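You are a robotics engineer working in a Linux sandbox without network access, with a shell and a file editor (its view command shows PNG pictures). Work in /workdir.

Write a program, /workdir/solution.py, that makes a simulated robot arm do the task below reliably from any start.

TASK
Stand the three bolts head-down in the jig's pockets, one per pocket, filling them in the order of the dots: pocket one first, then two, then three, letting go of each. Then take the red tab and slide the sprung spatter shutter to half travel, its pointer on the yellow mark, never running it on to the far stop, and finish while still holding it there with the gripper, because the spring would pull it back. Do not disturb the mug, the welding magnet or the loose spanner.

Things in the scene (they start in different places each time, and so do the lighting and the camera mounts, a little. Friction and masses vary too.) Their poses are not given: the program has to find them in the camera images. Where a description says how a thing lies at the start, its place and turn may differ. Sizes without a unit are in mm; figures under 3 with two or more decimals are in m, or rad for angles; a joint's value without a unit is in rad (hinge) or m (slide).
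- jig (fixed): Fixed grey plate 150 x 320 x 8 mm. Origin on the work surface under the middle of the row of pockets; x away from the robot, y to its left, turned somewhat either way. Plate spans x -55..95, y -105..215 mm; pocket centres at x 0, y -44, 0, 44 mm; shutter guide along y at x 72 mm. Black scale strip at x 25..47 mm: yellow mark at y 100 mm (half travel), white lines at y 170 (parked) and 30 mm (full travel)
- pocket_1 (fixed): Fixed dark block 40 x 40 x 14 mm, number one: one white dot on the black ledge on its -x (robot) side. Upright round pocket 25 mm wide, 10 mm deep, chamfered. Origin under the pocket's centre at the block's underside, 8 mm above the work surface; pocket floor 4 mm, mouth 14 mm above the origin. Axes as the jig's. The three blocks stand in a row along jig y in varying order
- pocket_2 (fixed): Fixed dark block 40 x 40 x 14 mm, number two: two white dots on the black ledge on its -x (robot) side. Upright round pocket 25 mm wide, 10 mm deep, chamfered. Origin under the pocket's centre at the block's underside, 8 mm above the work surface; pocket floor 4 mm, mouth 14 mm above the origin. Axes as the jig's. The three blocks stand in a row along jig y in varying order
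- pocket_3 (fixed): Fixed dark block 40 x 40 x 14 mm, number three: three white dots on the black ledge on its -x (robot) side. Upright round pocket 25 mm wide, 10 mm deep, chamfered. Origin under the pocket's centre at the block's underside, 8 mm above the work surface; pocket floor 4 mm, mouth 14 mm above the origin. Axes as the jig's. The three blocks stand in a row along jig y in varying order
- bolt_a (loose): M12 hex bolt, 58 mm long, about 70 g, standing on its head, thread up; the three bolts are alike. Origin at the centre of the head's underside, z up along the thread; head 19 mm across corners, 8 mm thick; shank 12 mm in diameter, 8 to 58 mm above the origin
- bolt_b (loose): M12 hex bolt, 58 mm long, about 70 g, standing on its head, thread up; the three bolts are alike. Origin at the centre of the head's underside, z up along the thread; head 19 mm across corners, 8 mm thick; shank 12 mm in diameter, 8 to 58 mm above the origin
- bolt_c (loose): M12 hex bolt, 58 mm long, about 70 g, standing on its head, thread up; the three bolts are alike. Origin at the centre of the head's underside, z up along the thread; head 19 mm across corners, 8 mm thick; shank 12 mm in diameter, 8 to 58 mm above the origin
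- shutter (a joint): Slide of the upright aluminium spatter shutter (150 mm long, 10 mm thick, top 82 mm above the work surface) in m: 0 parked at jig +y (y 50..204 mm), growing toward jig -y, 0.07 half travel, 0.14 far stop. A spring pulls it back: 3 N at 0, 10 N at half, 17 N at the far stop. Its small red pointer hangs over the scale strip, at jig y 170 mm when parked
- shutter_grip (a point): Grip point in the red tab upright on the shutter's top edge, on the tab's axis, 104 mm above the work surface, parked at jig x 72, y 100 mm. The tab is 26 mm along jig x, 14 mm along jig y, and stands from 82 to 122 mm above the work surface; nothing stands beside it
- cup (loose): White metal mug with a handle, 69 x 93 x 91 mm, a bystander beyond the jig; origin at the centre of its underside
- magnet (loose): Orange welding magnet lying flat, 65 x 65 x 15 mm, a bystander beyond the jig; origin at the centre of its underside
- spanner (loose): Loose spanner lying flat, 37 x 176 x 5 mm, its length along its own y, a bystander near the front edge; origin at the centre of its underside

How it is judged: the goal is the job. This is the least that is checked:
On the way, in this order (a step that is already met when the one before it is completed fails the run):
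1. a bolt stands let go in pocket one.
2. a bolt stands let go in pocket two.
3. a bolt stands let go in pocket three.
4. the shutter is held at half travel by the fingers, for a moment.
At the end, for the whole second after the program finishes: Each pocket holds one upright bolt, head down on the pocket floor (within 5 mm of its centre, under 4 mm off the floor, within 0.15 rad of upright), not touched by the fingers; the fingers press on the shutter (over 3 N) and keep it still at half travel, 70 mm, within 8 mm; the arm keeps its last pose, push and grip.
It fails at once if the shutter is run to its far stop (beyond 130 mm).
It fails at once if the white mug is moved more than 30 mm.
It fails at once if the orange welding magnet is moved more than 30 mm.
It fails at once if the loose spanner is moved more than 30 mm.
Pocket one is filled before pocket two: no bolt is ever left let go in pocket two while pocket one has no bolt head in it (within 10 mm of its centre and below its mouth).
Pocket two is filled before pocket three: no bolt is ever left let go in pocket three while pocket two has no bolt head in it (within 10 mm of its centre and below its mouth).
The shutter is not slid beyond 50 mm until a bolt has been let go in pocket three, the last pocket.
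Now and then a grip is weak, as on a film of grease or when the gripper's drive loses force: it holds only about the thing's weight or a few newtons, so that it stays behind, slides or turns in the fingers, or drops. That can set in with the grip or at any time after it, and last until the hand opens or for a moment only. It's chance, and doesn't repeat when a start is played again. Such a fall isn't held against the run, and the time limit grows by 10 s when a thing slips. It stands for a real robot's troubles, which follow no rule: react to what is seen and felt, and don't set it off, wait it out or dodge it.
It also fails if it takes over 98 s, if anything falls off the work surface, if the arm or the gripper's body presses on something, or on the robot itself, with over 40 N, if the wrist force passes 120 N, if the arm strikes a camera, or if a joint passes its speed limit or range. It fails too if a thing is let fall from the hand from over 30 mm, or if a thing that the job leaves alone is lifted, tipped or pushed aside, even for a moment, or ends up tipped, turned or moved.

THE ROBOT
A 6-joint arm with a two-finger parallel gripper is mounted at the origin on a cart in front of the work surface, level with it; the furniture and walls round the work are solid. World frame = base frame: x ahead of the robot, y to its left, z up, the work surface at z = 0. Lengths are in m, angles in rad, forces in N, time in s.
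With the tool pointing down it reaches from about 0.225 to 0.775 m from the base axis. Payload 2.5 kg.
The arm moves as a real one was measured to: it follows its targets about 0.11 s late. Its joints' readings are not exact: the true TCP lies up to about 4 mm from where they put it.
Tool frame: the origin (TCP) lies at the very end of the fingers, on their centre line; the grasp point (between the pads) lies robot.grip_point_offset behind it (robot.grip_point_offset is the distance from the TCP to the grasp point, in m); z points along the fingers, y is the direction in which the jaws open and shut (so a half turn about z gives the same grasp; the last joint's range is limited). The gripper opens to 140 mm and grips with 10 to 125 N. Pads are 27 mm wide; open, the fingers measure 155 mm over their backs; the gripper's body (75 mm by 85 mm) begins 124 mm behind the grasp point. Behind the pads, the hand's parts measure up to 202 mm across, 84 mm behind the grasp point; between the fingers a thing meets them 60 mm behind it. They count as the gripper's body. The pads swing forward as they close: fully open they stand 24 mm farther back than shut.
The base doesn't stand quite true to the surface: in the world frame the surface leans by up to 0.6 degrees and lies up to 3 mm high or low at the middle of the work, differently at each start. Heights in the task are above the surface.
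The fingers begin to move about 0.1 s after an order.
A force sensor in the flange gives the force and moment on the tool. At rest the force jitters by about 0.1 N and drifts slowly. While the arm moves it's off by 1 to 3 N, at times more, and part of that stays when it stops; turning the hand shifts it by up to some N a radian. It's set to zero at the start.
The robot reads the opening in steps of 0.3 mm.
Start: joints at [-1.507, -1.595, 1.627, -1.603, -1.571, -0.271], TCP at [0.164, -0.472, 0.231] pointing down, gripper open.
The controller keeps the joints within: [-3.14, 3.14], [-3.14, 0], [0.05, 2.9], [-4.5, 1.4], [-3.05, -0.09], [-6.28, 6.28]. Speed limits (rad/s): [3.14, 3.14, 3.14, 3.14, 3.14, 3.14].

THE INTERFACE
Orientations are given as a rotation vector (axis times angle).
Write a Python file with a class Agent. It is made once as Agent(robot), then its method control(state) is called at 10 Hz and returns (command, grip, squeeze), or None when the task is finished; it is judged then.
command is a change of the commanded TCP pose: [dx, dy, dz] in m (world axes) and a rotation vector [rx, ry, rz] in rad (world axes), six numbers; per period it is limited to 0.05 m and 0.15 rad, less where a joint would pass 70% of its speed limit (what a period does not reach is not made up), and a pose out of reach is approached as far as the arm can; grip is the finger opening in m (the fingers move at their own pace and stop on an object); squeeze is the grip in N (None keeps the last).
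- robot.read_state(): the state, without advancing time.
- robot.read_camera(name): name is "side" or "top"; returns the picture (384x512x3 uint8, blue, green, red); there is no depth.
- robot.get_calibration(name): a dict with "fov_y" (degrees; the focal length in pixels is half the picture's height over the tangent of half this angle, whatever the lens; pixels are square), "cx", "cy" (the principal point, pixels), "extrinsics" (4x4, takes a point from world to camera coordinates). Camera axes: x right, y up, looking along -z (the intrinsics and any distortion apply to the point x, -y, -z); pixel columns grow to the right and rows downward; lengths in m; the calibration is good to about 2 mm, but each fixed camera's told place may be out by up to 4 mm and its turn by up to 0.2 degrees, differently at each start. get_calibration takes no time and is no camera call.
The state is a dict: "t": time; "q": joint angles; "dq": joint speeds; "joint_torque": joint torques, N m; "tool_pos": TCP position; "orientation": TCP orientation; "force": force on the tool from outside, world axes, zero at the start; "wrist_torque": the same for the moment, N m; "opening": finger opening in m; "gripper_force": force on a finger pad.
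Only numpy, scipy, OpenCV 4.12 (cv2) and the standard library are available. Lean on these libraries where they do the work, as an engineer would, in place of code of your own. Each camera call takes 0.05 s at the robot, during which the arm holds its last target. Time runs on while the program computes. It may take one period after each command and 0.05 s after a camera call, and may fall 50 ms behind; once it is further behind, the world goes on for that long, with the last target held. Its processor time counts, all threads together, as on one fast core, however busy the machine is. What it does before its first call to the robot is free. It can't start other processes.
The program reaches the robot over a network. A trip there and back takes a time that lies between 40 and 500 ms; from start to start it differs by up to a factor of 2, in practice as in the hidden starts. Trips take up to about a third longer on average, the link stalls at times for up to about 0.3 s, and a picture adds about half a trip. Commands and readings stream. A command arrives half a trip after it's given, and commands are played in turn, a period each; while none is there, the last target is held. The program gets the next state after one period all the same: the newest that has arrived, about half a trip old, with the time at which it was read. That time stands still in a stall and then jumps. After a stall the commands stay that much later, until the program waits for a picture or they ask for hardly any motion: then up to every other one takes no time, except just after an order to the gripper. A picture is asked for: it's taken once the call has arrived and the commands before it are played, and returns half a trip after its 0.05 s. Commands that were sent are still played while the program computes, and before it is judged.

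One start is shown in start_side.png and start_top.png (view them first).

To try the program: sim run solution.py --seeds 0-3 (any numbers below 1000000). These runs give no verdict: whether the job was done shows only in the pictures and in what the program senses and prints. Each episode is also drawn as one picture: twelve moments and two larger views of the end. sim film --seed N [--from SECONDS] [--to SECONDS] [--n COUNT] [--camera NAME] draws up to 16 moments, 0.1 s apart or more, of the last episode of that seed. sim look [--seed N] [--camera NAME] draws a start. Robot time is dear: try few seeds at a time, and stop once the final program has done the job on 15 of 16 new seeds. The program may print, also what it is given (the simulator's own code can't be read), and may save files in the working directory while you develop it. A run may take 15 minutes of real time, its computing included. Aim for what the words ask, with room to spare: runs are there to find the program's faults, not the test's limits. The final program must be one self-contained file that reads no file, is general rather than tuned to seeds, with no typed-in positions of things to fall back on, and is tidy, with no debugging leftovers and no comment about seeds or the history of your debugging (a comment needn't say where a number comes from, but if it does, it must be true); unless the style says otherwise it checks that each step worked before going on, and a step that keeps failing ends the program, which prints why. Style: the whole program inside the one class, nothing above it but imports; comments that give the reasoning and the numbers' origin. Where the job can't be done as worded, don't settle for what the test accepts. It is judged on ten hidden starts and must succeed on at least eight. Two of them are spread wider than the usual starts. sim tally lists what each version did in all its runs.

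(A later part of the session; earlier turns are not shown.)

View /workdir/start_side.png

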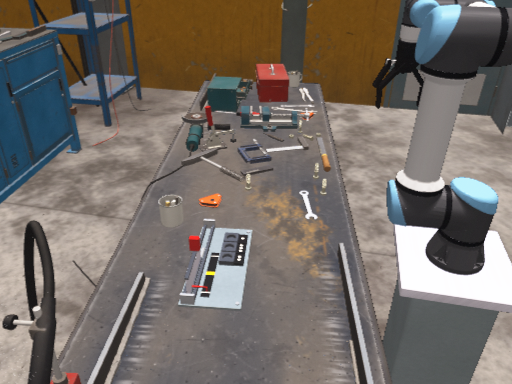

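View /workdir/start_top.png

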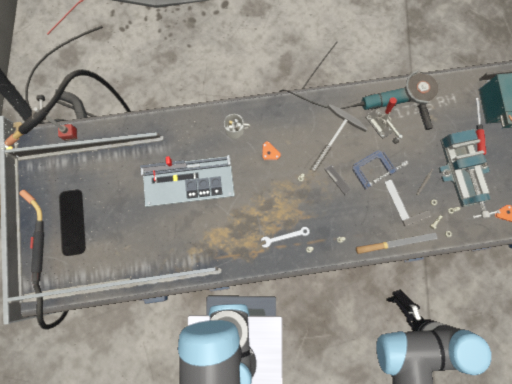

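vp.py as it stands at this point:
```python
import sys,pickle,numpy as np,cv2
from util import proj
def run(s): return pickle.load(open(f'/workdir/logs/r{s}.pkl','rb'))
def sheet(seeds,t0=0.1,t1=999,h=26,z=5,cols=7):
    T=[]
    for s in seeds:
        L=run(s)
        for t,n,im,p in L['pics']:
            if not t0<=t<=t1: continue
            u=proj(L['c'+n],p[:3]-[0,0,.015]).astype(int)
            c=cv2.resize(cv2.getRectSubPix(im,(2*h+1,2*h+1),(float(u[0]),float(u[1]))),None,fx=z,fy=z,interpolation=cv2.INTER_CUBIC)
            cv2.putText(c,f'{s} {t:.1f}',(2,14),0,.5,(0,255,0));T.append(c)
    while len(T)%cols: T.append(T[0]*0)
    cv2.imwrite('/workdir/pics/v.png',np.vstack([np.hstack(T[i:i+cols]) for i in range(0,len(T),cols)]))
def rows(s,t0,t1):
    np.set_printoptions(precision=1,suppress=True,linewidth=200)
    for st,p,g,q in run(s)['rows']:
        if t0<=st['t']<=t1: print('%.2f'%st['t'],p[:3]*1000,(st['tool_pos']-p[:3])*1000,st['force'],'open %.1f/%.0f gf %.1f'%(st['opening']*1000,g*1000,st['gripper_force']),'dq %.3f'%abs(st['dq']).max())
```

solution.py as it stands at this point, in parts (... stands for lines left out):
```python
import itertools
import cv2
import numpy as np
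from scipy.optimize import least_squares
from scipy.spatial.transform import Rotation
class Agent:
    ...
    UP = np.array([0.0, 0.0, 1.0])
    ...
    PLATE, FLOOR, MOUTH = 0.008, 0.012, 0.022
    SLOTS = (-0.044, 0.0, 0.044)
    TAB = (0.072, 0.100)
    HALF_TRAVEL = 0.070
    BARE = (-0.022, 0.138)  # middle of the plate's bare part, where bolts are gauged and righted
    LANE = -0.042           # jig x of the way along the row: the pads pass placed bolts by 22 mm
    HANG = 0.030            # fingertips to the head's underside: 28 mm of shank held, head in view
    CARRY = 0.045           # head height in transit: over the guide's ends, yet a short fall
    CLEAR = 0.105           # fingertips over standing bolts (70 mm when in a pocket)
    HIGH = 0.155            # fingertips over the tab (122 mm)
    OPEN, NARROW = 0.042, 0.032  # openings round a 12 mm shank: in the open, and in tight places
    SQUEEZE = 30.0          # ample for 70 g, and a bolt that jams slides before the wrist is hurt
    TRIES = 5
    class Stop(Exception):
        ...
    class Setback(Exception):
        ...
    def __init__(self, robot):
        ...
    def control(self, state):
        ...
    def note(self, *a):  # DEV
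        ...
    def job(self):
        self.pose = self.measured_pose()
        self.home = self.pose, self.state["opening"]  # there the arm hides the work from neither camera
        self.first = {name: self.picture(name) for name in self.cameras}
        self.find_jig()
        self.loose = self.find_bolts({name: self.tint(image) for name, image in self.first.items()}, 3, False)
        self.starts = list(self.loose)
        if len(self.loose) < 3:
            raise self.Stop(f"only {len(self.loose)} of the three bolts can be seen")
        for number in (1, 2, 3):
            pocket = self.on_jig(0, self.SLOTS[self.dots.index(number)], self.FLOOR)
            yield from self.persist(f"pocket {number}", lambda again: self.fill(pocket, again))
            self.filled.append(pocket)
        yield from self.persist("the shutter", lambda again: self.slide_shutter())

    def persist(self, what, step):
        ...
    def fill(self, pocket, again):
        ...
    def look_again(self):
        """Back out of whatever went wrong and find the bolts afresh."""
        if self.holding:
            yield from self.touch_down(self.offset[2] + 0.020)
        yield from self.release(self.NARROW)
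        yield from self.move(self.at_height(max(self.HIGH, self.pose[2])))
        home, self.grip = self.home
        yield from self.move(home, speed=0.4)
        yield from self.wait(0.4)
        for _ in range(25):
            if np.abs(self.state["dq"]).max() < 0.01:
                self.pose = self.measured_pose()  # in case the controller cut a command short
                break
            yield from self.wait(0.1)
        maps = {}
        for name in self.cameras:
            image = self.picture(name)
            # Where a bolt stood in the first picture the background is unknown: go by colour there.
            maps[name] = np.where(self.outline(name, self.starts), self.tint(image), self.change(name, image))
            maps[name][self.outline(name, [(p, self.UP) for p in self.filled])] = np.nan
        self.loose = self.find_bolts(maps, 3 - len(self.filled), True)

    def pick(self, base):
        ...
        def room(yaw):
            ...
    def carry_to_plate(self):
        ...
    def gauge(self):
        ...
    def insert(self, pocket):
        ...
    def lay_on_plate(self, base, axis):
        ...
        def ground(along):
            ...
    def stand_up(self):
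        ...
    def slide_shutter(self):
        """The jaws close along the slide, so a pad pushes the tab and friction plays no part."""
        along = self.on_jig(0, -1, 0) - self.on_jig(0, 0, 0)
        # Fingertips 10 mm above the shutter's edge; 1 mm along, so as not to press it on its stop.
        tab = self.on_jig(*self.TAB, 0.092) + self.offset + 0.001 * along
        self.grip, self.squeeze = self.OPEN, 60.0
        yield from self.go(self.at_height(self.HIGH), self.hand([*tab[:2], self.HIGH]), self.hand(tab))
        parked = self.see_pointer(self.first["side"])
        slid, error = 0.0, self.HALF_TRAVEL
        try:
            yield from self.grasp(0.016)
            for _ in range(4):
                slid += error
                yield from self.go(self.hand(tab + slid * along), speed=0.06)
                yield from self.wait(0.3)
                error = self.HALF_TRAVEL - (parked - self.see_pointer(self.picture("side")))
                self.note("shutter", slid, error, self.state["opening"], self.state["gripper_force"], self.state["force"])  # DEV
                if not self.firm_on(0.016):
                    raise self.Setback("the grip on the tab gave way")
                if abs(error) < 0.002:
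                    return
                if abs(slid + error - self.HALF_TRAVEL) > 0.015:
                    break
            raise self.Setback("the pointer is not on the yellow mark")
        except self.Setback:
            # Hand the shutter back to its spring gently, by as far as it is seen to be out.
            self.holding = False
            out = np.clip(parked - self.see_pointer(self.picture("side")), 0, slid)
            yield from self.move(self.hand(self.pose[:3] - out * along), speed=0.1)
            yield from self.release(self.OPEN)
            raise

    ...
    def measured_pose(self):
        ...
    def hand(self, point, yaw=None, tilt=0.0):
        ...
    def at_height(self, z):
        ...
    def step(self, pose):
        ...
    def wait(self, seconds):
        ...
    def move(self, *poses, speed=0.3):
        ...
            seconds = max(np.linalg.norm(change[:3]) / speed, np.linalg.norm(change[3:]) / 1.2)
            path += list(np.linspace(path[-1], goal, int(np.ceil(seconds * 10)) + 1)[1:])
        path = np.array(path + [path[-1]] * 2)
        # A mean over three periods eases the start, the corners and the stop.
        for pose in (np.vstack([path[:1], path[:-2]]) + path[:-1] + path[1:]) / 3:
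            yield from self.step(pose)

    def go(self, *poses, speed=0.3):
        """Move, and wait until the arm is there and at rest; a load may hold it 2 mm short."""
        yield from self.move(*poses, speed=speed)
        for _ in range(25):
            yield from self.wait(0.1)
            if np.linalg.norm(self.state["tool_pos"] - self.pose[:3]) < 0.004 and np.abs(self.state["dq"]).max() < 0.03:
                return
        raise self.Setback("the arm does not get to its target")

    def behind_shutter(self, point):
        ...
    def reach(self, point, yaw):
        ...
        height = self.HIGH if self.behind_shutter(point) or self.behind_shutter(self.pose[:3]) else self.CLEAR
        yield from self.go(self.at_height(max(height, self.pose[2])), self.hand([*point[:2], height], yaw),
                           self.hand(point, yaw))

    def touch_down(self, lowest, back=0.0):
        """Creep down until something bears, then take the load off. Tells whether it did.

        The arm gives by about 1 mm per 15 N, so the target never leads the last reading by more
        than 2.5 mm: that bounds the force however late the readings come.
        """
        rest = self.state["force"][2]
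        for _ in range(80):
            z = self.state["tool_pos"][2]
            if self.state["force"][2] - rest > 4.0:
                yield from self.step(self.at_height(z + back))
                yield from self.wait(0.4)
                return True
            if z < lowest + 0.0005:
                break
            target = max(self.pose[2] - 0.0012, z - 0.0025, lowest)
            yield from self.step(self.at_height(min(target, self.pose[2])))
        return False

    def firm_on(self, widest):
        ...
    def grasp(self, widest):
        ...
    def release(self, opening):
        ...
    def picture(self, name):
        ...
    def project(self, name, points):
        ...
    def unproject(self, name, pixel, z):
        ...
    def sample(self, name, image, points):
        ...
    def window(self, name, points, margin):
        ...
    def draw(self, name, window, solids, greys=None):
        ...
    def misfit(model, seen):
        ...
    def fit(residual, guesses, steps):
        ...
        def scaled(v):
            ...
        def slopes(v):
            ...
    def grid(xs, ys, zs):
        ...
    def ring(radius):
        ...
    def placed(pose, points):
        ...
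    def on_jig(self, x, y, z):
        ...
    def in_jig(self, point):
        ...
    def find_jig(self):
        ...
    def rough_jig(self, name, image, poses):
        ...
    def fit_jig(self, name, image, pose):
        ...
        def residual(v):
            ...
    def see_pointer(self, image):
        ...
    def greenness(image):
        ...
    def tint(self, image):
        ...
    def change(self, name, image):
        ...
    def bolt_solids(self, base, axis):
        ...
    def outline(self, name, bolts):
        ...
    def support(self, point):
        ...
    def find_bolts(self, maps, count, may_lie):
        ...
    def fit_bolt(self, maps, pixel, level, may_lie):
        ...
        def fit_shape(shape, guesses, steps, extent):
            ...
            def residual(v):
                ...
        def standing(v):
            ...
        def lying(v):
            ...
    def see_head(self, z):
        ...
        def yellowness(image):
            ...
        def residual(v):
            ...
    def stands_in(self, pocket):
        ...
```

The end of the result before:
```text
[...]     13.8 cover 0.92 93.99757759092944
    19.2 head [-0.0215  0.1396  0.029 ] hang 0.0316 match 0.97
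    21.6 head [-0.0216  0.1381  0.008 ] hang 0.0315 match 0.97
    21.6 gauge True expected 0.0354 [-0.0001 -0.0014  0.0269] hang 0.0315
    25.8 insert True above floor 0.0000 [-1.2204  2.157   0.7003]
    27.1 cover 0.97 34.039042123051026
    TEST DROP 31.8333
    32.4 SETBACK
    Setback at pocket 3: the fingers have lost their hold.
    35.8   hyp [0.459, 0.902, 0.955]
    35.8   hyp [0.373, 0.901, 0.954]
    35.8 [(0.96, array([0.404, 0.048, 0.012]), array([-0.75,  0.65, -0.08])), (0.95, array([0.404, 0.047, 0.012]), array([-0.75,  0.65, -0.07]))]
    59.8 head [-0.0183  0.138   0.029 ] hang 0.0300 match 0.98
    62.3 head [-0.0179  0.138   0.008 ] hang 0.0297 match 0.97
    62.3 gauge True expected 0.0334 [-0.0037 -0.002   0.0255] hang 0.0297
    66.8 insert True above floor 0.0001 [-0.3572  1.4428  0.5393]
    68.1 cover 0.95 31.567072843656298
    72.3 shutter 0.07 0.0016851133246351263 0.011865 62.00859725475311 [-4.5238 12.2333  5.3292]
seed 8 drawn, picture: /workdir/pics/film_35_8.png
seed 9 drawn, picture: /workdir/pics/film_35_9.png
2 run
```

```bash
cd /workdir; python3 -c "
from vp import *
for s in (8,9):
  R=run(s)['rows'];F=np.array([np.linalg.norm(r[0]['force']) for r in R])
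  print(s,[(round(R[i][0]['t'],1),int(F[i])) for i in range(1,len(F)-1) if F[i]>15 and F[i]>=F[i-1] and F[i]>F[i+1]])
rows(9,39,46)" | cut -c1-400
```

View /workdir/pics/film_35_9.png

```text
8 [(8.0, 20), (12.0, 18), (21.1, 19), (25.4, 18), (39.4, 15), (44.5, 20), (47.4, 37), (53.2, 25), (60.0, 28), (64.0, 24), (67.5, 16)]
9 [(8.1, 23), (12.1, 20), (21.2, 17), (25.4, 24), (40.3, 50), (45.8, 24), (48.8, 34), (55.0, 19), (61.9, 20), (66.4, 28), (71.7, 15)]
39.02 [381.5  65.9   5.1] [-0.2 -0.   8.4] [ 0.1  0.7 -0.2] open 31.9/32 gf 0.0 dq 0.390
39.12 [381.5  65.9   5.1] [-0.4  0.   1.4] [ 0.7  1.4 -1. ] open 31.9/32 gf 0.0 dq 0.108
39.22 [381.5  65.9   3.9] [-0.1 -0.   1.4] [ 0.   0.8 -0.3] open 31.9/32 gf 0.0 dq 0.019
39.32 [381.5  65.9   2.7] [-0.  -0.   2.5] [-0.2  1.   0. ] open 31.9/32 gf 0.0 dq 0.004
39.42 [381.5  65.9   2.3] [ 0.  -0.   2.5] [ 0.1  1.  -0.2] open 31.9/32 gf 0.0 dq 0.029
39.52 [381.5  65.9   1.3] [ 0.  -0.   2.5] [-0.4  0.9 -0.2] open 31.9/32 gf 0.0 dq 0.040
39.62 [381.5  65.9   0.3] [-0.  -0.   2.5] [-0.1  0.5 -0.3] open 31.9/32 gf 0.0 dq 0.022
39.72 [381.5  65.9  -0.3] [ 0.  -0.   2.5] [-0.1  1.1  0.2] open 31.9/32 gf 0.0 dq 0.031
39.82 [381.5  65.9  -1.3] [ 0.  -0.   2.5] [-0.7  1.  -0.6] open 31.9/32 gf 0.0 dq 0.032
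39.92 [381.5  65.9  -2.2] [ 0.  -0.   2.5] [-0.5  0.6 -0.6] open 31.9/32 gf 0.0 dq 0.028
40.02 [381.5  65.9  -3. ] [ 0.  -0.   2.5] [-0.4  1.  -0.6] open 31.9/32 gf 0.0 dq 0.032
40.12 [381.5  65.9  -3.8] [ 0.  -0.   2.5] [-0.6  0.5 -0. ] open 31.9/32 gf 0.0 dq 0.032
40.22 [381.5  65.9  -0.6] [ 0.1 -0.1 -1.5] [-5.   1.6 14. ] open 31.9/32 gf 7.1 dq 0.018
40.32 [381.5  65.9  -0.6] [ 0.2 -0.1 -1.7] [-18.6   4.7  46.2] open 32.2/32 gf 23.1 dq 0.012
40.42 [381.5  65.9  -0.6] [ 0.1 -0.  -1.4] [-3.6  1.3  3.6] open 31.9/32 gf 1.9 dq 0.037
40.52 [381.5  65.9  -0.6] [ 0.1 -0.  -0.2] [-0.5  0.6 -0.2] open 31.9/32 gf 0.0 dq 0.025
40.62 [381.5  65.9  -0.6] [ 0.1 -0.   0. ] [-0.3  0.8  0.1] open 31.9/32 gf 0.0 dq 0.005
40.72 [381.5  65.9  -0.6] [ 0.  -0.   0.1] [-0.1  0.9 -0.4] open 31.9/0 gf 0.0 dq 0.001
40.82 [381.5  65.9  -0.6] [ 0.  -0.   0.1] [-0.1  0.8 -0.2] open 31.9/0 gf 0.0 dq 0.001
40.92 [381.5  65.9  -0.6] [ 0.  -0.   0.1] [ 0.2  1.  -0.1] open 29.8/0 gf 0.0 dq 0.001
41.02 [381.5  65.9  -0.6] [ 0.1 -0.   0.1] [-0.1  1.5  1.8] open 8.8/0 gf 32.0 dq 0.004
41.12 [381.5  65.9   8.2] [ 0.1 -0.  -8.7] [-0.1  0.8  1.1] open 8.8/0 gf 31.9 dq 0.001
41.22 [381.5  65.9  25.8] [  0.1  -0.  -26.3] [-0.4  0.9  1. ] open 8.8/0 gf 31.9 dq 0.002
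41.32 [381.5  65.9  52.2] [ -0.3   0.  -50.2] [-0.7  0.7 -2.1] open 8.8/0 gf 31.8 dq 0.215
41.42 [381.5  65.9  78.6] [ -0.3   0.  -66.4] [-0.7  2.  -2.3] open 8.8/0 gf 31.8 dq 0.497
41.52 [382.4  68.2  96.2] [ -0.9  -2.3 -65.1] [ 0.1  0.9 -2.3] open 8.8/0 gf 31.8 dq 0.770
41.62 [384.1  72.8 105. ] [ -2.2  -7.  -48.7] [-0.2  1.1 -2.8] open 8.8/0 gf 31.8 dq 0.826
41.72 [386.8  79.6 105. ] [ -4.4 -13.1 -25. ] [-1.4  0.6 -2. ] open 8.8/0 gf 31.8 dq 0.619
41.82 [389.4  86.5 105. ] [ -6.1 -17.3  -8.8] [1.  0.8 0.1] open 8.8/0 gf 31.8 dq 0.527
41.92 [392.1  93.3 105. ] [ -7.  -19.2  -1.4] [-0.3  1.3 -0.2] open 8.8/0 gf 31.8 dq 0.846
42.02 [394.8 100.1 105. ] [ -7.4 -19.5  -0.1] [-0.8  0.5 -0.5] open 8.8/0 gf 31.7 dq 0.944
42.12 [397.4 107.  105. ] [ -7.5 -19.5   0. ] [-1.4  2.2 -1.8] open 8.8/0 gf 31.7 dq 0.965
42.22 [400.1 113.8 105. ] [ -7.6 -19.5   0. ] [-0.3  1.2 -1.5] open 8.8/0 gf 31.7 dq 0.972
42.32 [402.7 120.7 105. ] [ -7.6 -19.5   0. ] [-0.9  1.8 -1.6] open 8.8/0 gf 31.7 dq 0.975
42.42 [405.4 127.5 105. ] [ -7.6 -19.5   0. ] [-0.7  3.5 -1.5] open 8.8/0 gf 31.7 dq 0.979
42.52 [408.1 134.4 105. ] [ -7.6 -19.5   0. ] [-0.6  1.6 -1.5] open 8.8/0 gf 31.7 dq 0.981
42.62 [410.7 141.2 105. ] [ -7.6 -19.6   0. ] [-2.   2.8 -0.5] open 8.8/0 gf 31.7 dq 0.984
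42.72 [413.4 148.1 105. ] [ -7.6 -19.6   0. ] [-1.4  1.8 -0.9] open 8.8/0 gf 31.7 dq 0.988
42.82 [416.  154.9 105. ] [ -7.6 -19.6   0. ] [-1.9  2.  -1.4] open 8.8/0 gf 31.8 dq 0.992
42.92 [418.7 161.8 105. ] [ -7.6 -19.6   0. ] [-1.9  1.3 -1.6] open 8.8/0 gf 31.8 dq 0.994
43.02 [421.4 168.6 105. ] [ -7.6 -19.6   0. ] [-2.1  2.7 -0.8] open 8.8/0 gf 31.8 dq 0.998
43.12 [424.  175.5 105. ] [ -7.6 -19.6   0. ] [-3.   1.2 -3. ] open 8.8/0 gf 31.8 dq 1.000
43.22 [426.7 182.3 105. ] [ -7.6 -19.6   0. ] [-2.5  0.9 -2. ] open 8.8/0 gf 31.8 dq 1.003
43.32 [429.3 189.1 105. ] [ -7.6 -19.5   0. ] [-2.7  3.4 -0.4] open 8.8/0 gf 31.8 dq 1.006
43.42 [432. 196. 105.] [ -7.6 -19.6   0. ] [-3.3  2.3 -0.8] open 8.8/0 gf 31.8 dq 1.009
43.52 [434.6 202.8 105. ] [ -7.6 -19.6   0. ] [-4.4  1.4 -2.7] open 8.8/0 gf 31.8 dq 1.012
43.62 [436.4 207.4  97.5] [ -6.7 -17.3   7.6] [-3.9  2.3 -0.8] open 8.8/0 gf 31.8 dq 1.014
43.72 [437.3 209.7  82.4] [ -4.9 -12.7  22.6] [-5.6  1.5 -1.6] open 8.8/0 gf 31.8 dq 1.017
43.82 [437.3 209.7  59.8] [-2.3 -6.5 43. ] [-3.3  1.3 -0.4] open 8.8/0 gf 31.8 dq 0.783
43.92 [437.3 209.7  37.2] [-0.6 -2.3 56.8] [-4.7  3.1 -0.6] open 8.8/0 gf 31.8 dq 0.462
44.02 [437.3 209.7  22.1] [ 0.4 -0.3 55.6] [-3.6  1.5 -0.3] open 8.8/0 gf 31.8 dq 0.551
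44.12 [437.3 209.7  14.6] [ 0.4  0.  41.6] [-3.9  0.4 -0.6] open 8.8/0 gf 31.8 dq 0.624
44.22 [437.3 209.7  14.6] [-0.  -0.  21.3] [-3.8  1.1 -1.1] open 8.8/0 gf 31.7 dq 0.493
44.32 [437.3 209.7  14.6] [-0.3 -0.1  7.5] [-3.1  0.8 -2.6] open 8.8/0 gf 31.7 dq 0.296
44.42 [437.3 209.7  14.6] [-0.3 -0.1  1.3] [-3.6  0.7 -1.3] open 8.8/0 gf 31.7 dq 0.083
44.52 [437.3 209.7  13.4] [-0.2 -0.1  1.3] [-3.9  0.8 -0.9] open 8.8/0 gf 31.8 dq 0.016
44.62 [437.3 209.7  12.2] [-0.1 -0.1  2.4] [-3.9  1.2 -0.8] open 8.8/0 gf 31.8 dq 0.003
44.72 [437.3 209.7  11.8] [-0.  -0.   2.5] [-3.7  0.8 -1.1] open 8.8/0 gf 31.8 dq 0.025
44.82 [437.3 209.7  10.7] [-0.  -0.   2.5] [-3.9  1.  -1.3] open 8.8/0 gf 31.8 dq 0.033
44.92 [437.3 209.7   9.8] [-0.1 -0.   2.5] [-3.5  1.8 -0.5] open 8.8/0 gf 31.8 dq 0.019
45.02 [437.3 209.7   9. ] [-0.  -0.   2.5] [-3.4  1.6 -0.6] open 8.8/0 gf 31.8 dq 0.026
45.12 [437.3 209.7   8.1] [-0.  -0.   2.5] [-4.1  1.5 -0.5] open 8.8/0 gf 31.8 dq 0.028
45.22 [437.3 209.7   7.2] [-0.  -0.   2.5] [-4.1  1.  -0.5] open 8.8/0 gf 31.8 dq 0.023
45.32 [437.3 209.7   6.4] [-0.  -0.   2.5] [-4.1  0.6 -0.5] open 8.8/0 gf 31.8 dq 0.025
45.42 [437.3 209.7   5.5] [-0.  -0.   2.5] [-3.3  1.2 -0.8] open 8.8/0 gf 31.8 dq 0.026
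45.52 [437.3 209.7   4.6] [-0.  -0.   2.5] [-3.7  1.2 -0.6] open 8.8/0 gf 31.8 dq 0.026
45.62 [437.3 209.7   3.8] [-0.  -0.   2.5] [-4.1  1.4  0.2] open 8.8/0 gf 31.8 dq 0.027
45.72 [437.3 209.7   6.7] [ 0.3  0.  -1. ] [-6.4  0.1 11.5] open 8.8/0 gf 32.8 dq 0.031
45.82 [437.3 209.7   6.7] [ 0.8  0.1 -1.3] [-8.7 -0.4 22.4] open 8.8/0 gf 33.7 dq 0.027
45.92 [437.3 209.7   6.7] [ 0.8  0.1 -0.9] [-3.1  1.1  4.6] open 8.8/0 gf 32.2 dq 0.050
```

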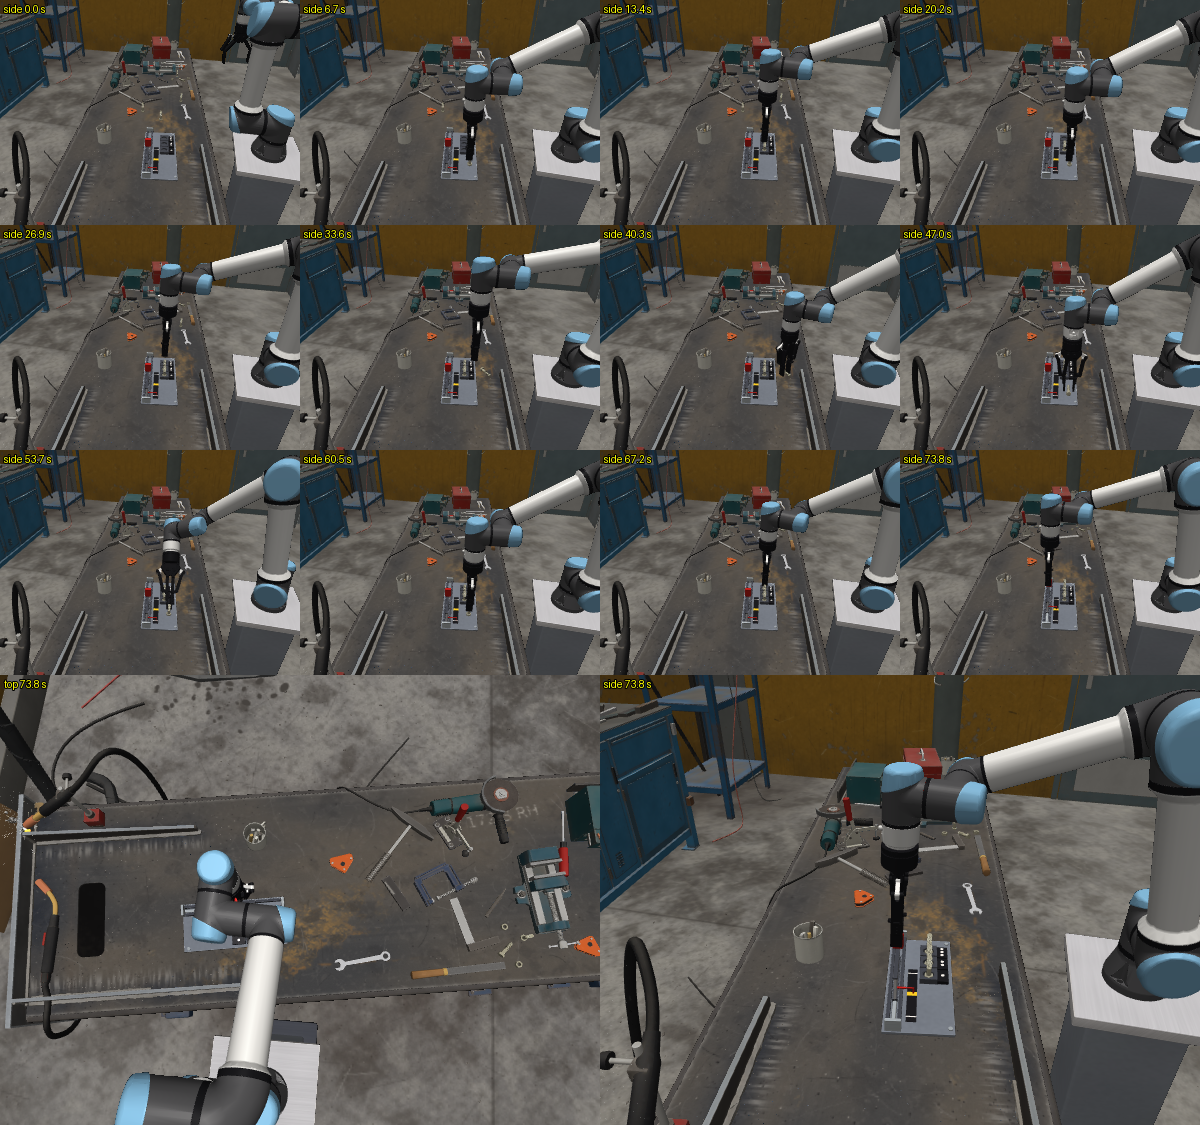

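```bash
cd /workdir; python3 - <<'E'
s=open('solution.py').read()
def rep(a,b):
    global s
    assert s.count(a)==1,a
    s=s.replace(a,b)
a=s.index('        yield from self.move(home, speed=0.4)');b=s.index('        maps = {}')
s=s[:a]+'        yield from self.go(home, speed=0.4)\n'+s[b:]
rep('''    def go(self, *poses, speed=0.3):
        """Move, and wait until the arm is there and at rest; a load may hold it 2 mm short."""''','''    def go(self, *poses, speed=0.3, slack=0.002):
        """Move, and wait until the arm is there and at rest."""''')
rep('''            if np.linalg.norm(self.state["tool_pos"] - self.pose[:3]) < 0.004 and np.abs(self.state["dq"]).max() < 0.03:
                return
''','''            there = np.linalg.norm(self.state["tool_pos"] - self.pose[:3]) < slack
            if there and np.abs(self.state["dq"]).max() < 0.03:
                return
        self.pose = self.measured_pose()  # the controller may have cut a command short
''')
rep('''                yield from self.go(self.hand(tab + slid * along), speed=0.06)
''','''                # The spring holds the arm up to 3 mm short, which the next round makes good.
                yield from self.go(self.hand(tab + slid * along), speed=0.06, slack=0.007)
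''')
rep('''        The arm gives by about 1 mm per 15 N, so the target never leads the last reading by more
        than 2.5 mm: that bounds the force however late the readings come.
        """
''','''        The arm gives by 1 mm per 15 to 30 N. The target keeps only a small lead on the last
        reading, which bounds the force however late the readings come. The lead is smaller still
        where the fingertips themselves touch, and afterwards back away.
        """
        lead = 0.0016 if back else 0.0025
''')
rep('z - 0.0025, lowest','z - lead, lowest')
rep('''                if abs(error) < 0.002:
                    return
''','''                if abs(error) < 0.002:
                    return error
''')
rep('''        yield from self.persist("the shutter", lambda again: self.slide_shutter())
''','''        error = yield from self.persist("the shutter", lambda again: self.slide_shutter())
        print(f"Done: three bolts placed, shutter held {abs(error) * 1000:.1f} mm from half travel.")
''')
open('sol_dev.py','w').write(s)
s=''.join(l for l in s.splitlines(True) if '# DEV' not in l).replace('\n\n\n    #','\n\n    #')
open('solution.py','w').write(s)
E
awk 'length>120{print FNR": "length}' solution.py; sed -n 1,360p solution.py
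```

```text
478: 122
509: 124
import itertools

import cv2
import numpy as np
from scipy.optimize import least_squares
from scipy.spatial.transform import Rotation


class Agent:
    """Stands three bolts in the jig's pockets in dot order, then holds the shutter at half travel.

    Cameras and arm together can be out by 10 mm, but a head has only 3 mm of play in a pocket.
    So each bolt is first touched down on the bare part of the jig's plate. With its height known
    from the touch, one side picture tells where its head is on the jig, and the short way from
    there to the pocket is a relative move, in which those errors cancel.

    The job is a generator that yields one command per period. A hand pose is (x, y, z, yaw, tilt):
    the jaws open across the yaw direction, and a positive tilt leans the hand towards it.
    A bolt is (base, axis): the centre of the head's underside and the way the thread points,
    which is exactly UP for one that stands.
    """

    UP = np.array([0.0, 0.0, 1.0])

    # Heights above the work surface and places in the jig's frame, from the task's description.
    PLATE, FLOOR, MOUTH = 0.008, 0.012, 0.022
    SLOTS = (-0.044, 0.0, 0.044)
    TAB = (0.072, 0.100)
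    HALF_TRAVEL = 0.070

    BARE = (-0.022, 0.138)  # middle of the plate's bare part, where bolts are gauged and righted
    LANE = -0.042           # jig x of the way along the row: the pads pass placed bolts by 22 mm
    HANG = 0.030            # fingertips to the head's underside: 28 mm of shank held, head in view
    CARRY = 0.045           # head height in transit: over the guide's ends, yet a short fall
    CLEAR = 0.105           # fingertips over standing bolts (70 mm when in a pocket)
    HIGH = 0.155            # fingertips over the tab (122 mm)
    OPEN, NARROW = 0.042, 0.032  # openings round a 12 mm shank: in the open, and in tight places
    SQUEEZE = 30.0          # ample for 70 g, and a bolt that jams slides before the wrist is hurt
    TRIES = 5

    class Stop(Exception):
        """The job can't go on."""

    class Setback(Exception):
        """A step failed and may be tried again."""

    def __init__(self, robot):
        self.robot = robot
        self.cameras = {}
        for name in ("top", "side"):
            told = robot.get_calibration(name)
            to_world = np.linalg.inv(np.array(told["extrinsics"], float))
            self.cameras[name] = dict(axes=to_world[:3, :3] * [1, -1, -1], place=to_world[:3, 3],
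                                      focal=192 / np.tan(np.radians(told["fov_y"]) / 2),
                                      centre=np.array([told["cx"], told["cy"]]))
        self.grip, self.squeeze = self.OPEN, self.SQUEEZE
        self.holding = False
        self.offset = np.zeros(3)  # the arm's reading less the cameras', learnt on the plate
        self.filled = []           # floor centres of the pockets done so far
        self.script = self.job()

    def control(self, state):
        self.state = state
        try:
            return next(self.script), self.grip, self.squeeze
        except StopIteration:
            return None
        except self.Stop as reason:
            print(f"Giving up: {reason}.")
            return None

    # ---------------------------------------------------------------- the job

    def job(self):
        self.pose = self.measured_pose()
        self.home = self.pose, self.state["opening"]  # there the arm hides the work from neither camera
        self.first = {name: self.picture(name) for name in self.cameras}
        self.find_jig()
        self.loose = self.find_bolts({name: self.tint(image) for name, image in self.first.items()}, 3, False)
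        self.starts = list(self.loose)
        if len(self.loose) < 3:
            raise self.Stop(f"only {len(self.loose)} of the three bolts can be seen")
        for number in (1, 2, 3):
            pocket = self.on_jig(0, self.SLOTS[self.dots.index(number)], self.FLOOR)
            yield from self.persist(f"pocket {number}", lambda again: self.fill(pocket, again))
            self.filled.append(pocket)
        error = yield from self.persist("the shutter", lambda again: self.slide_shutter())
        print(f"Done: three bolts placed, shutter held {abs(error) * 1000:.1f} mm from half travel.")

    def persist(self, what, step):
        for attempt in range(self.TRIES):
            try:
                return (yield from step(attempt > 0))
            except self.Setback as reason:
                print(f"Setback at {what}: {reason}.")
        raise self.Stop(f"{what} failed {self.TRIES} times")

    def fill(self, pocket, again):
        if again:
            yield from self.look_again()
            for k, (base, axis) in enumerate(self.loose):
                if axis[2] == 1 and np.linalg.norm(base - pocket) < 0.007:
                    del self.loose[k]
                    return
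        if not self.loose:
            raise self.Setback("no loose bolt can be seen")
        # Bolts that fell or stand on the jig are in the way, so they go first. Of the others the
        # one nearest the lane goes first: then none of the rest stands on its way there.
        entry = self.on_jig(self.LANE, -0.110, 0)
        self.loose.sort(key=lambda b: (b[1][2] == 1 and b[0][2] == 0, np.linalg.norm(b[0] - entry)))
        base, axis = self.loose.pop(0)
        if axis[2] == 1:
            base = base + self.offset
        else:
            yield from self.lay_on_plate(base, axis)
            base = yield from self.stand_up()
        yield from self.pick(base)
        yield from self.carry_to_plate()
        yield from self.insert(pocket)

    def look_again(self):
        """Back out of whatever went wrong and find the bolts afresh."""
        if self.holding:
            yield from self.touch_down(self.offset[2] + 0.020)
        yield from self.release(self.NARROW)
        yield from self.move(self.at_height(max(self.HIGH, self.pose[2])))
        home, self.grip = self.home
        yield from self.go(home, speed=0.4)
        maps = {}
        for name in self.cameras:
            image = self.picture(name)
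            # Where a bolt stood in the first picture the background is unknown: go by colour there.
            maps[name] = np.where(self.outline(name, self.starts), self.tint(image), self.change(name, image))
            maps[name][self.outline(name, [(p, self.UP) for p in self.filled])] = np.nan
        self.loose = self.find_bolts(maps, 3 - len(self.filled), True)

    def pick(self, base):
        """Take a standing bolt by its shank, the jaws turned away from anything close by."""
        others = [b for b, _ in self.loose] + self.filled + [self.on_jig(x, -0.098, 0) for x in (0.06, 0.09)]

        def room(yaw):
            fingers = base[:2] + np.outer([-0.028, 0.028], [-np.sin(yaw), np.cos(yaw)])
            return min(0.040, *(np.linalg.norm(fingers - p[:2], axis=1).min() for p in others))

        yaw = max(self.jig[2] + np.radians([0, -30, 30, -60, 60, -90]), key=room)
        self.grip = self.OPEN
        yield from self.reach(base + self.HANG * self.UP, yaw)
        yield from self.grasp(0.013)

    def carry_to_plate(self):
        x, y, _ = self.in_jig(self.pose[:3])
        height = self.HANG + (0.135 if self.behind_shutter(self.pose[:3]) else self.CARRY)
        if x > self.LANE and abs(y) < 0.080:
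            height = max(height, self.HANG + 0.085)  # out of the row, over the placed bolts
        way = [self.at_height(height)]
        if y < 0.080:
            way += [self.hand(self.on_jig(self.LANE, v, height)) for v in (max(y, -0.110), 0.080)]
        yield from self.move(*way, self.hand(self.on_jig(*self.BARE, height) + self.offset))

    def gauge(self):
        """Touch the held bolt on the plate. Returns the hand's reading less the head's place."""
        for _ in range(3):
            yield from self.go(self.hand(self.on_jig(*self.BARE, self.HANG + self.CARRY) + self.offset))
            # A look from above first, in case the bolt has slid down in the fingers.
            _, hang = self.see_head(self.CARRY)
            expected = self.PLATE + hang + self.offset[2]
            yield from self.go(self.at_height(expected + 0.009))
            firm = yield from self.touch_down(expected - 0.009)
            head, hang = self.see_head(self.PLATE)
            shift = self.state["tool_pos"] - head
            # A head well beside the pads' middle means that the bolt has turned between them.
            beside, across, _ = self.placed([0, 0, -self.jig[2]], shift)
            if firm and self.firm_on(0.013) and hang < self.HANG + 0.013 and abs(beside) < 0.006:
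                # The jaws centre the bolt along jig y only, so only that part holds for other grips.
                self.offset = self.placed([0, 0, self.jig[2]], [0, across, shift[2] - hang])
                return shift
            print("The bolt sits badly in the fingers: taking it afresh.")
            yield from self.release(self.NARROW)
            yield from self.go(self.hand(head + self.offset + self.HANG * self.UP))
            yield from self.grasp(0.013)
        raise self.Setback("the bolt keeps shifting in the fingers")

    def insert(self, pocket):
        slot = self.in_jig(pocket)[1]
        # Low along the lane and in from the robot's side, the head 10 mm above the blocks.
        route = [self.on_jig(x, y, self.MOUTH + 0.010) for x, y in ((self.LANE, 0.080), (self.LANE, slot), (0, slot))]
        # Jig y runs along the side camera's line of sight, so a repeated miss is sought along it.
        for nudge in (0, 0, 0.003, -0.003):
            shift = yield from self.gauge()
            way = [self.at_height(route[0][2] + shift[2])] + [self.hand(p + shift) for p in route]
            yield from self.go(*way, self.hand(self.on_jig(0, slot + nudge, self.MOUTH + 0.004) + shift), speed=0.2)
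            floor = self.FLOOR + shift[2]
            firm = yield from self.touch_down(floor - 0.005)
            if self.pose[2] < floor + 0.004:  # the chamfer would stop the head 7 mm up, the rim 10
                break
            print("The bolt stopped short of the pocket's floor: gauging it again.")
            yield from self.move(self.at_height(way[0][2]), *way[:0:-1], speed=0.2)
        else:
            yield from self.gauge()  # leaves it standing on the plate, ready for the next try
            raise self.Setback("the bolt does not enter the pocket")
        yield from self.release(self.NARROW)
        yield from self.go(self.at_height(self.CLEAR))
        if not firm:
            raise self.Setback("the pocket's floor was not felt")
        if not self.stands_in(pocket):
            raise self.Setback("no bolt is seen standing in the pocket")

    def lay_on_plate(self, base, axis):
        """Bring a fallen bolt to the bare plate, its thread towards the pockets."""
        heading = np.arctan2(axis[1], axis[0])

        def ground(along):
            """The highest thing under the fingertips when they straddle the shank there."""
            tips = self.grid((-15, 0, 15), (-26, -15, 15, 26), [0])
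            return max(map(self.support, self.placed([*(base + along * axis)[:2], heading], tips)))

        along = min((self.HANG, 0.040, 0.022, 0.050), key=ground)
        point = base + along * axis
        lowest = point[2] - 0.012 + self.offset[2]
        point[2] = max(point[2], ground(along) + 0.008)
        self.grip = self.NARROW
        turn = np.arctan(np.tan(heading - self.jig[2]))  # the lesser of the two turns that fit
        yield from self.reach(point + self.offset, self.jig[2] + turn)
        yield from self.touch_down(lowest, back=0.0015)
        yield from self.grasp(0.020)  # the pads may reach the head

        # A bolt that lay aslant still does so in the fingers, and needs more room below.
        spot = self.on_jig(self.BARE[0], self.BARE[1] + self.HANG - along, self.PLATE) + self.offset
        yaw = self.jig[2] - np.sign(np.cos(heading - self.jig[2])) * np.pi / 2
        yield from self.reach(spot + (0.008 + 0.040 * abs(axis[2])) * self.UP, yaw)
        yield from self.touch_down(spot[2] - 0.008, back=0.001)
        yield from self.release(self.NARROW)

    def stand_up(self):
        """Stand up the bolt that lies between the open jaws. Returns its base as the arm reads it.

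        The hand can't lie flat so near the surface, so the quarter turn is split: the bolt is
        taken with the hand leaning 45 degrees over its thread, and set down leaning 45 degrees
        the other way.
        """
        spot = self.on_jig(*self.BARE, self.PLATE) + self.offset
        yaw = self.pose[3]
        side = np.sign(self.jig[2] - yaw)  # 1 if the thread points along the yaw, -1 if against it
        lean = side * np.pi / 4
        # Leaning, the 27 mm pad's corner is 10 mm below the TCP.
        yield from self.go(self.at_height(spot[2] + 0.010), self.hand(spot + 0.017 * self.UP, yaw, lean))
        yield from self.touch_down(spot[2], back=0.0015)
        yield from self.grasp(0.013)

        # Half a turn of yaw on the way keeps the hand leaning over the pockets, well within reach.
        yaw, lean = yaw + side * np.pi, -lean
        yield from self.go(self.at_height(spot[2] + 0.055), self.hand(spot + 0.055 * self.UP, yaw, lean),
                           self.hand(spot + (self.HANG + 0.012) * self.UP, yaw, lean))
        yield from self.touch_down(spot[2] + self.HANG - 0.012)
        yield from self.release(self.OPEN)
        # The shank lay 4 mm below the TCP, and so now stands 4 mm beside it.
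        return spot + side * 0.004 * np.array([np.cos(yaw), np.sin(yaw), 0])

    def slide_shutter(self):
        """The jaws close along the slide, so a pad pushes the tab and friction plays no part."""
        along = self.on_jig(0, -1, 0) - self.on_jig(0, 0, 0)
        # Fingertips 10 mm above the shutter's edge; 1 mm along, so as not to press it on its stop.
        tab = self.on_jig(*self.TAB, 0.092) + self.offset + 0.001 * along
        self.grip, self.squeeze = self.OPEN, 60.0
        yield from self.go(self.at_height(self.HIGH), self.hand([*tab[:2], self.HIGH]), self.hand(tab))
        parked = self.see_pointer(self.first["side"])
        slid, error = 0.0, self.HALF_TRAVEL
        try:
            yield from self.grasp(0.016)
            for _ in range(4):
                slid += error
                # The spring holds the arm up to 3 mm short, which the next round makes good.
                yield from self.go(self.hand(tab + slid * along), speed=0.06, slack=0.007)
                yield from self.wait(0.3)
                error = self.HALF_TRAVEL - (parked - self.see_pointer(self.picture("side")))
                if not self.firm_on(0.016):
                    raise self.Setback("the grip on the tab gave way")
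                if abs(error) < 0.002:
                    return error
                if abs(slid + error - self.HALF_TRAVEL) > 0.015:
                    break
            raise self.Setback("the pointer is not on the yellow mark")
        except self.Setback:
            # Hand the shutter back to its spring gently, by as far as it is seen to be out.
            self.holding = False
            out = np.clip(parked - self.see_pointer(self.picture("side")), 0, slid)
            yield from self.move(self.hand(self.pose[:3] - out * along), speed=0.1)
            yield from self.release(self.OPEN)
            raise

    # ---------------------------------------------------------------- arm and gripper

    def measured_pose(self):
        x_axis = Rotation.from_rotvec(self.state["orientation"]).apply([1, 0, 0])
        return np.r_[self.state["tool_pos"], np.arctan2(x_axis[1], x_axis[0]), -np.arcsin(x_axis[2])]

    def hand(self, point, yaw=None, tilt=0.0):
        """A pose; by default upright with the jaws along jig y."""
        return np.r_[point, self.jig[2] if yaw is None else yaw, tilt]

    def at_height(self, z):
        return np.r_[self.pose[:2], z, self.pose[3:]]

    def step(self, pose):
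        if self.holding and self.state["opening"] < 0.005:
            self.holding = False
            raise self.Setback("the fingers have lost their hold")
        new, old = (Rotation.from_euler("ZYX", [p[3], p[4], np.pi]) for p in (pose, self.pose))
        command = np.r_[pose[:3] - self.pose[:3], (new * old.inv()).as_rotvec()]
        self.pose = pose
        yield command

    def wait(self, seconds):
        for _ in range(round(seconds * 10)):
            yield from self.step(self.pose)

    def move(self, *poses, speed=0.3):
        """Straight lines through the poses, slow enough that the controller clips no command."""
        path = [self.pose]
        for goal in poses:
            change = goal - path[-1]
            seconds = max(np.linalg.norm(change[:3]) / speed, np.linalg.norm(change[3:]) / 1.2)
            path += list(np.linspace(path[-1], goal, int(np.ceil(seconds * 10)) + 1)[1:])
        path = np.array(path + [path[-1]] * 2)
        # A mean over three periods eases the start, the corners and the stop.
        for pose in (np.vstack([path[:1], path[:-2]]) + path[:-1] + path[1:]) / 3:
            yield from self.step(pose)

    def go(self, *poses, speed=0.3, slack=0.002):
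        """Move, and wait until the arm is there and at rest."""
        yield from self.move(*poses, speed=speed)
        for _ in range(25):
            yield from self.wait(0.1)
            there = np.linalg.norm(self.state["tool_pos"] - self.pose[:3]) < slack
            if there and np.abs(self.state["dq"]).max() < 0.03:
                return
        self.pose = self.measured_pose()  # the controller may have cut a command short
        raise self.Setback("the arm does not get to its target")

    def behind_shutter(self, point):
        x, y, _ = self.in_jig(point)
        return x > 0.020 and y > -0.040

    def reach(self, point, yaw):
        """Up, across and straight down to a point."""
        height = self.HIGH if self.behind_shutter(point) or self.behind_shutter(self.pose[:3]) else self.CLEAR
        yield from self.go(self.at_height(max(height, self.pose[2])), self.hand([*point[:2], height], yaw),
                           self.hand(point, yaw))

    def touch_down(self, lowest, back=0.0):
        """Creep down until something bears, then take the load off. Tells whether it did.

        The arm gives by 1 mm per 15 to 30 N. The target keeps only a small lead on the last
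        reading, which bounds the force however late the readings come. The lead is smaller still
        where the fingertips themselves touch, and afterwards back away.
        """
        lead = 0.0016 if back else 0.0025
        rest = self.state["force"][2]
        for _ in range(80):
            z = self.state["tool_pos"][2]
```

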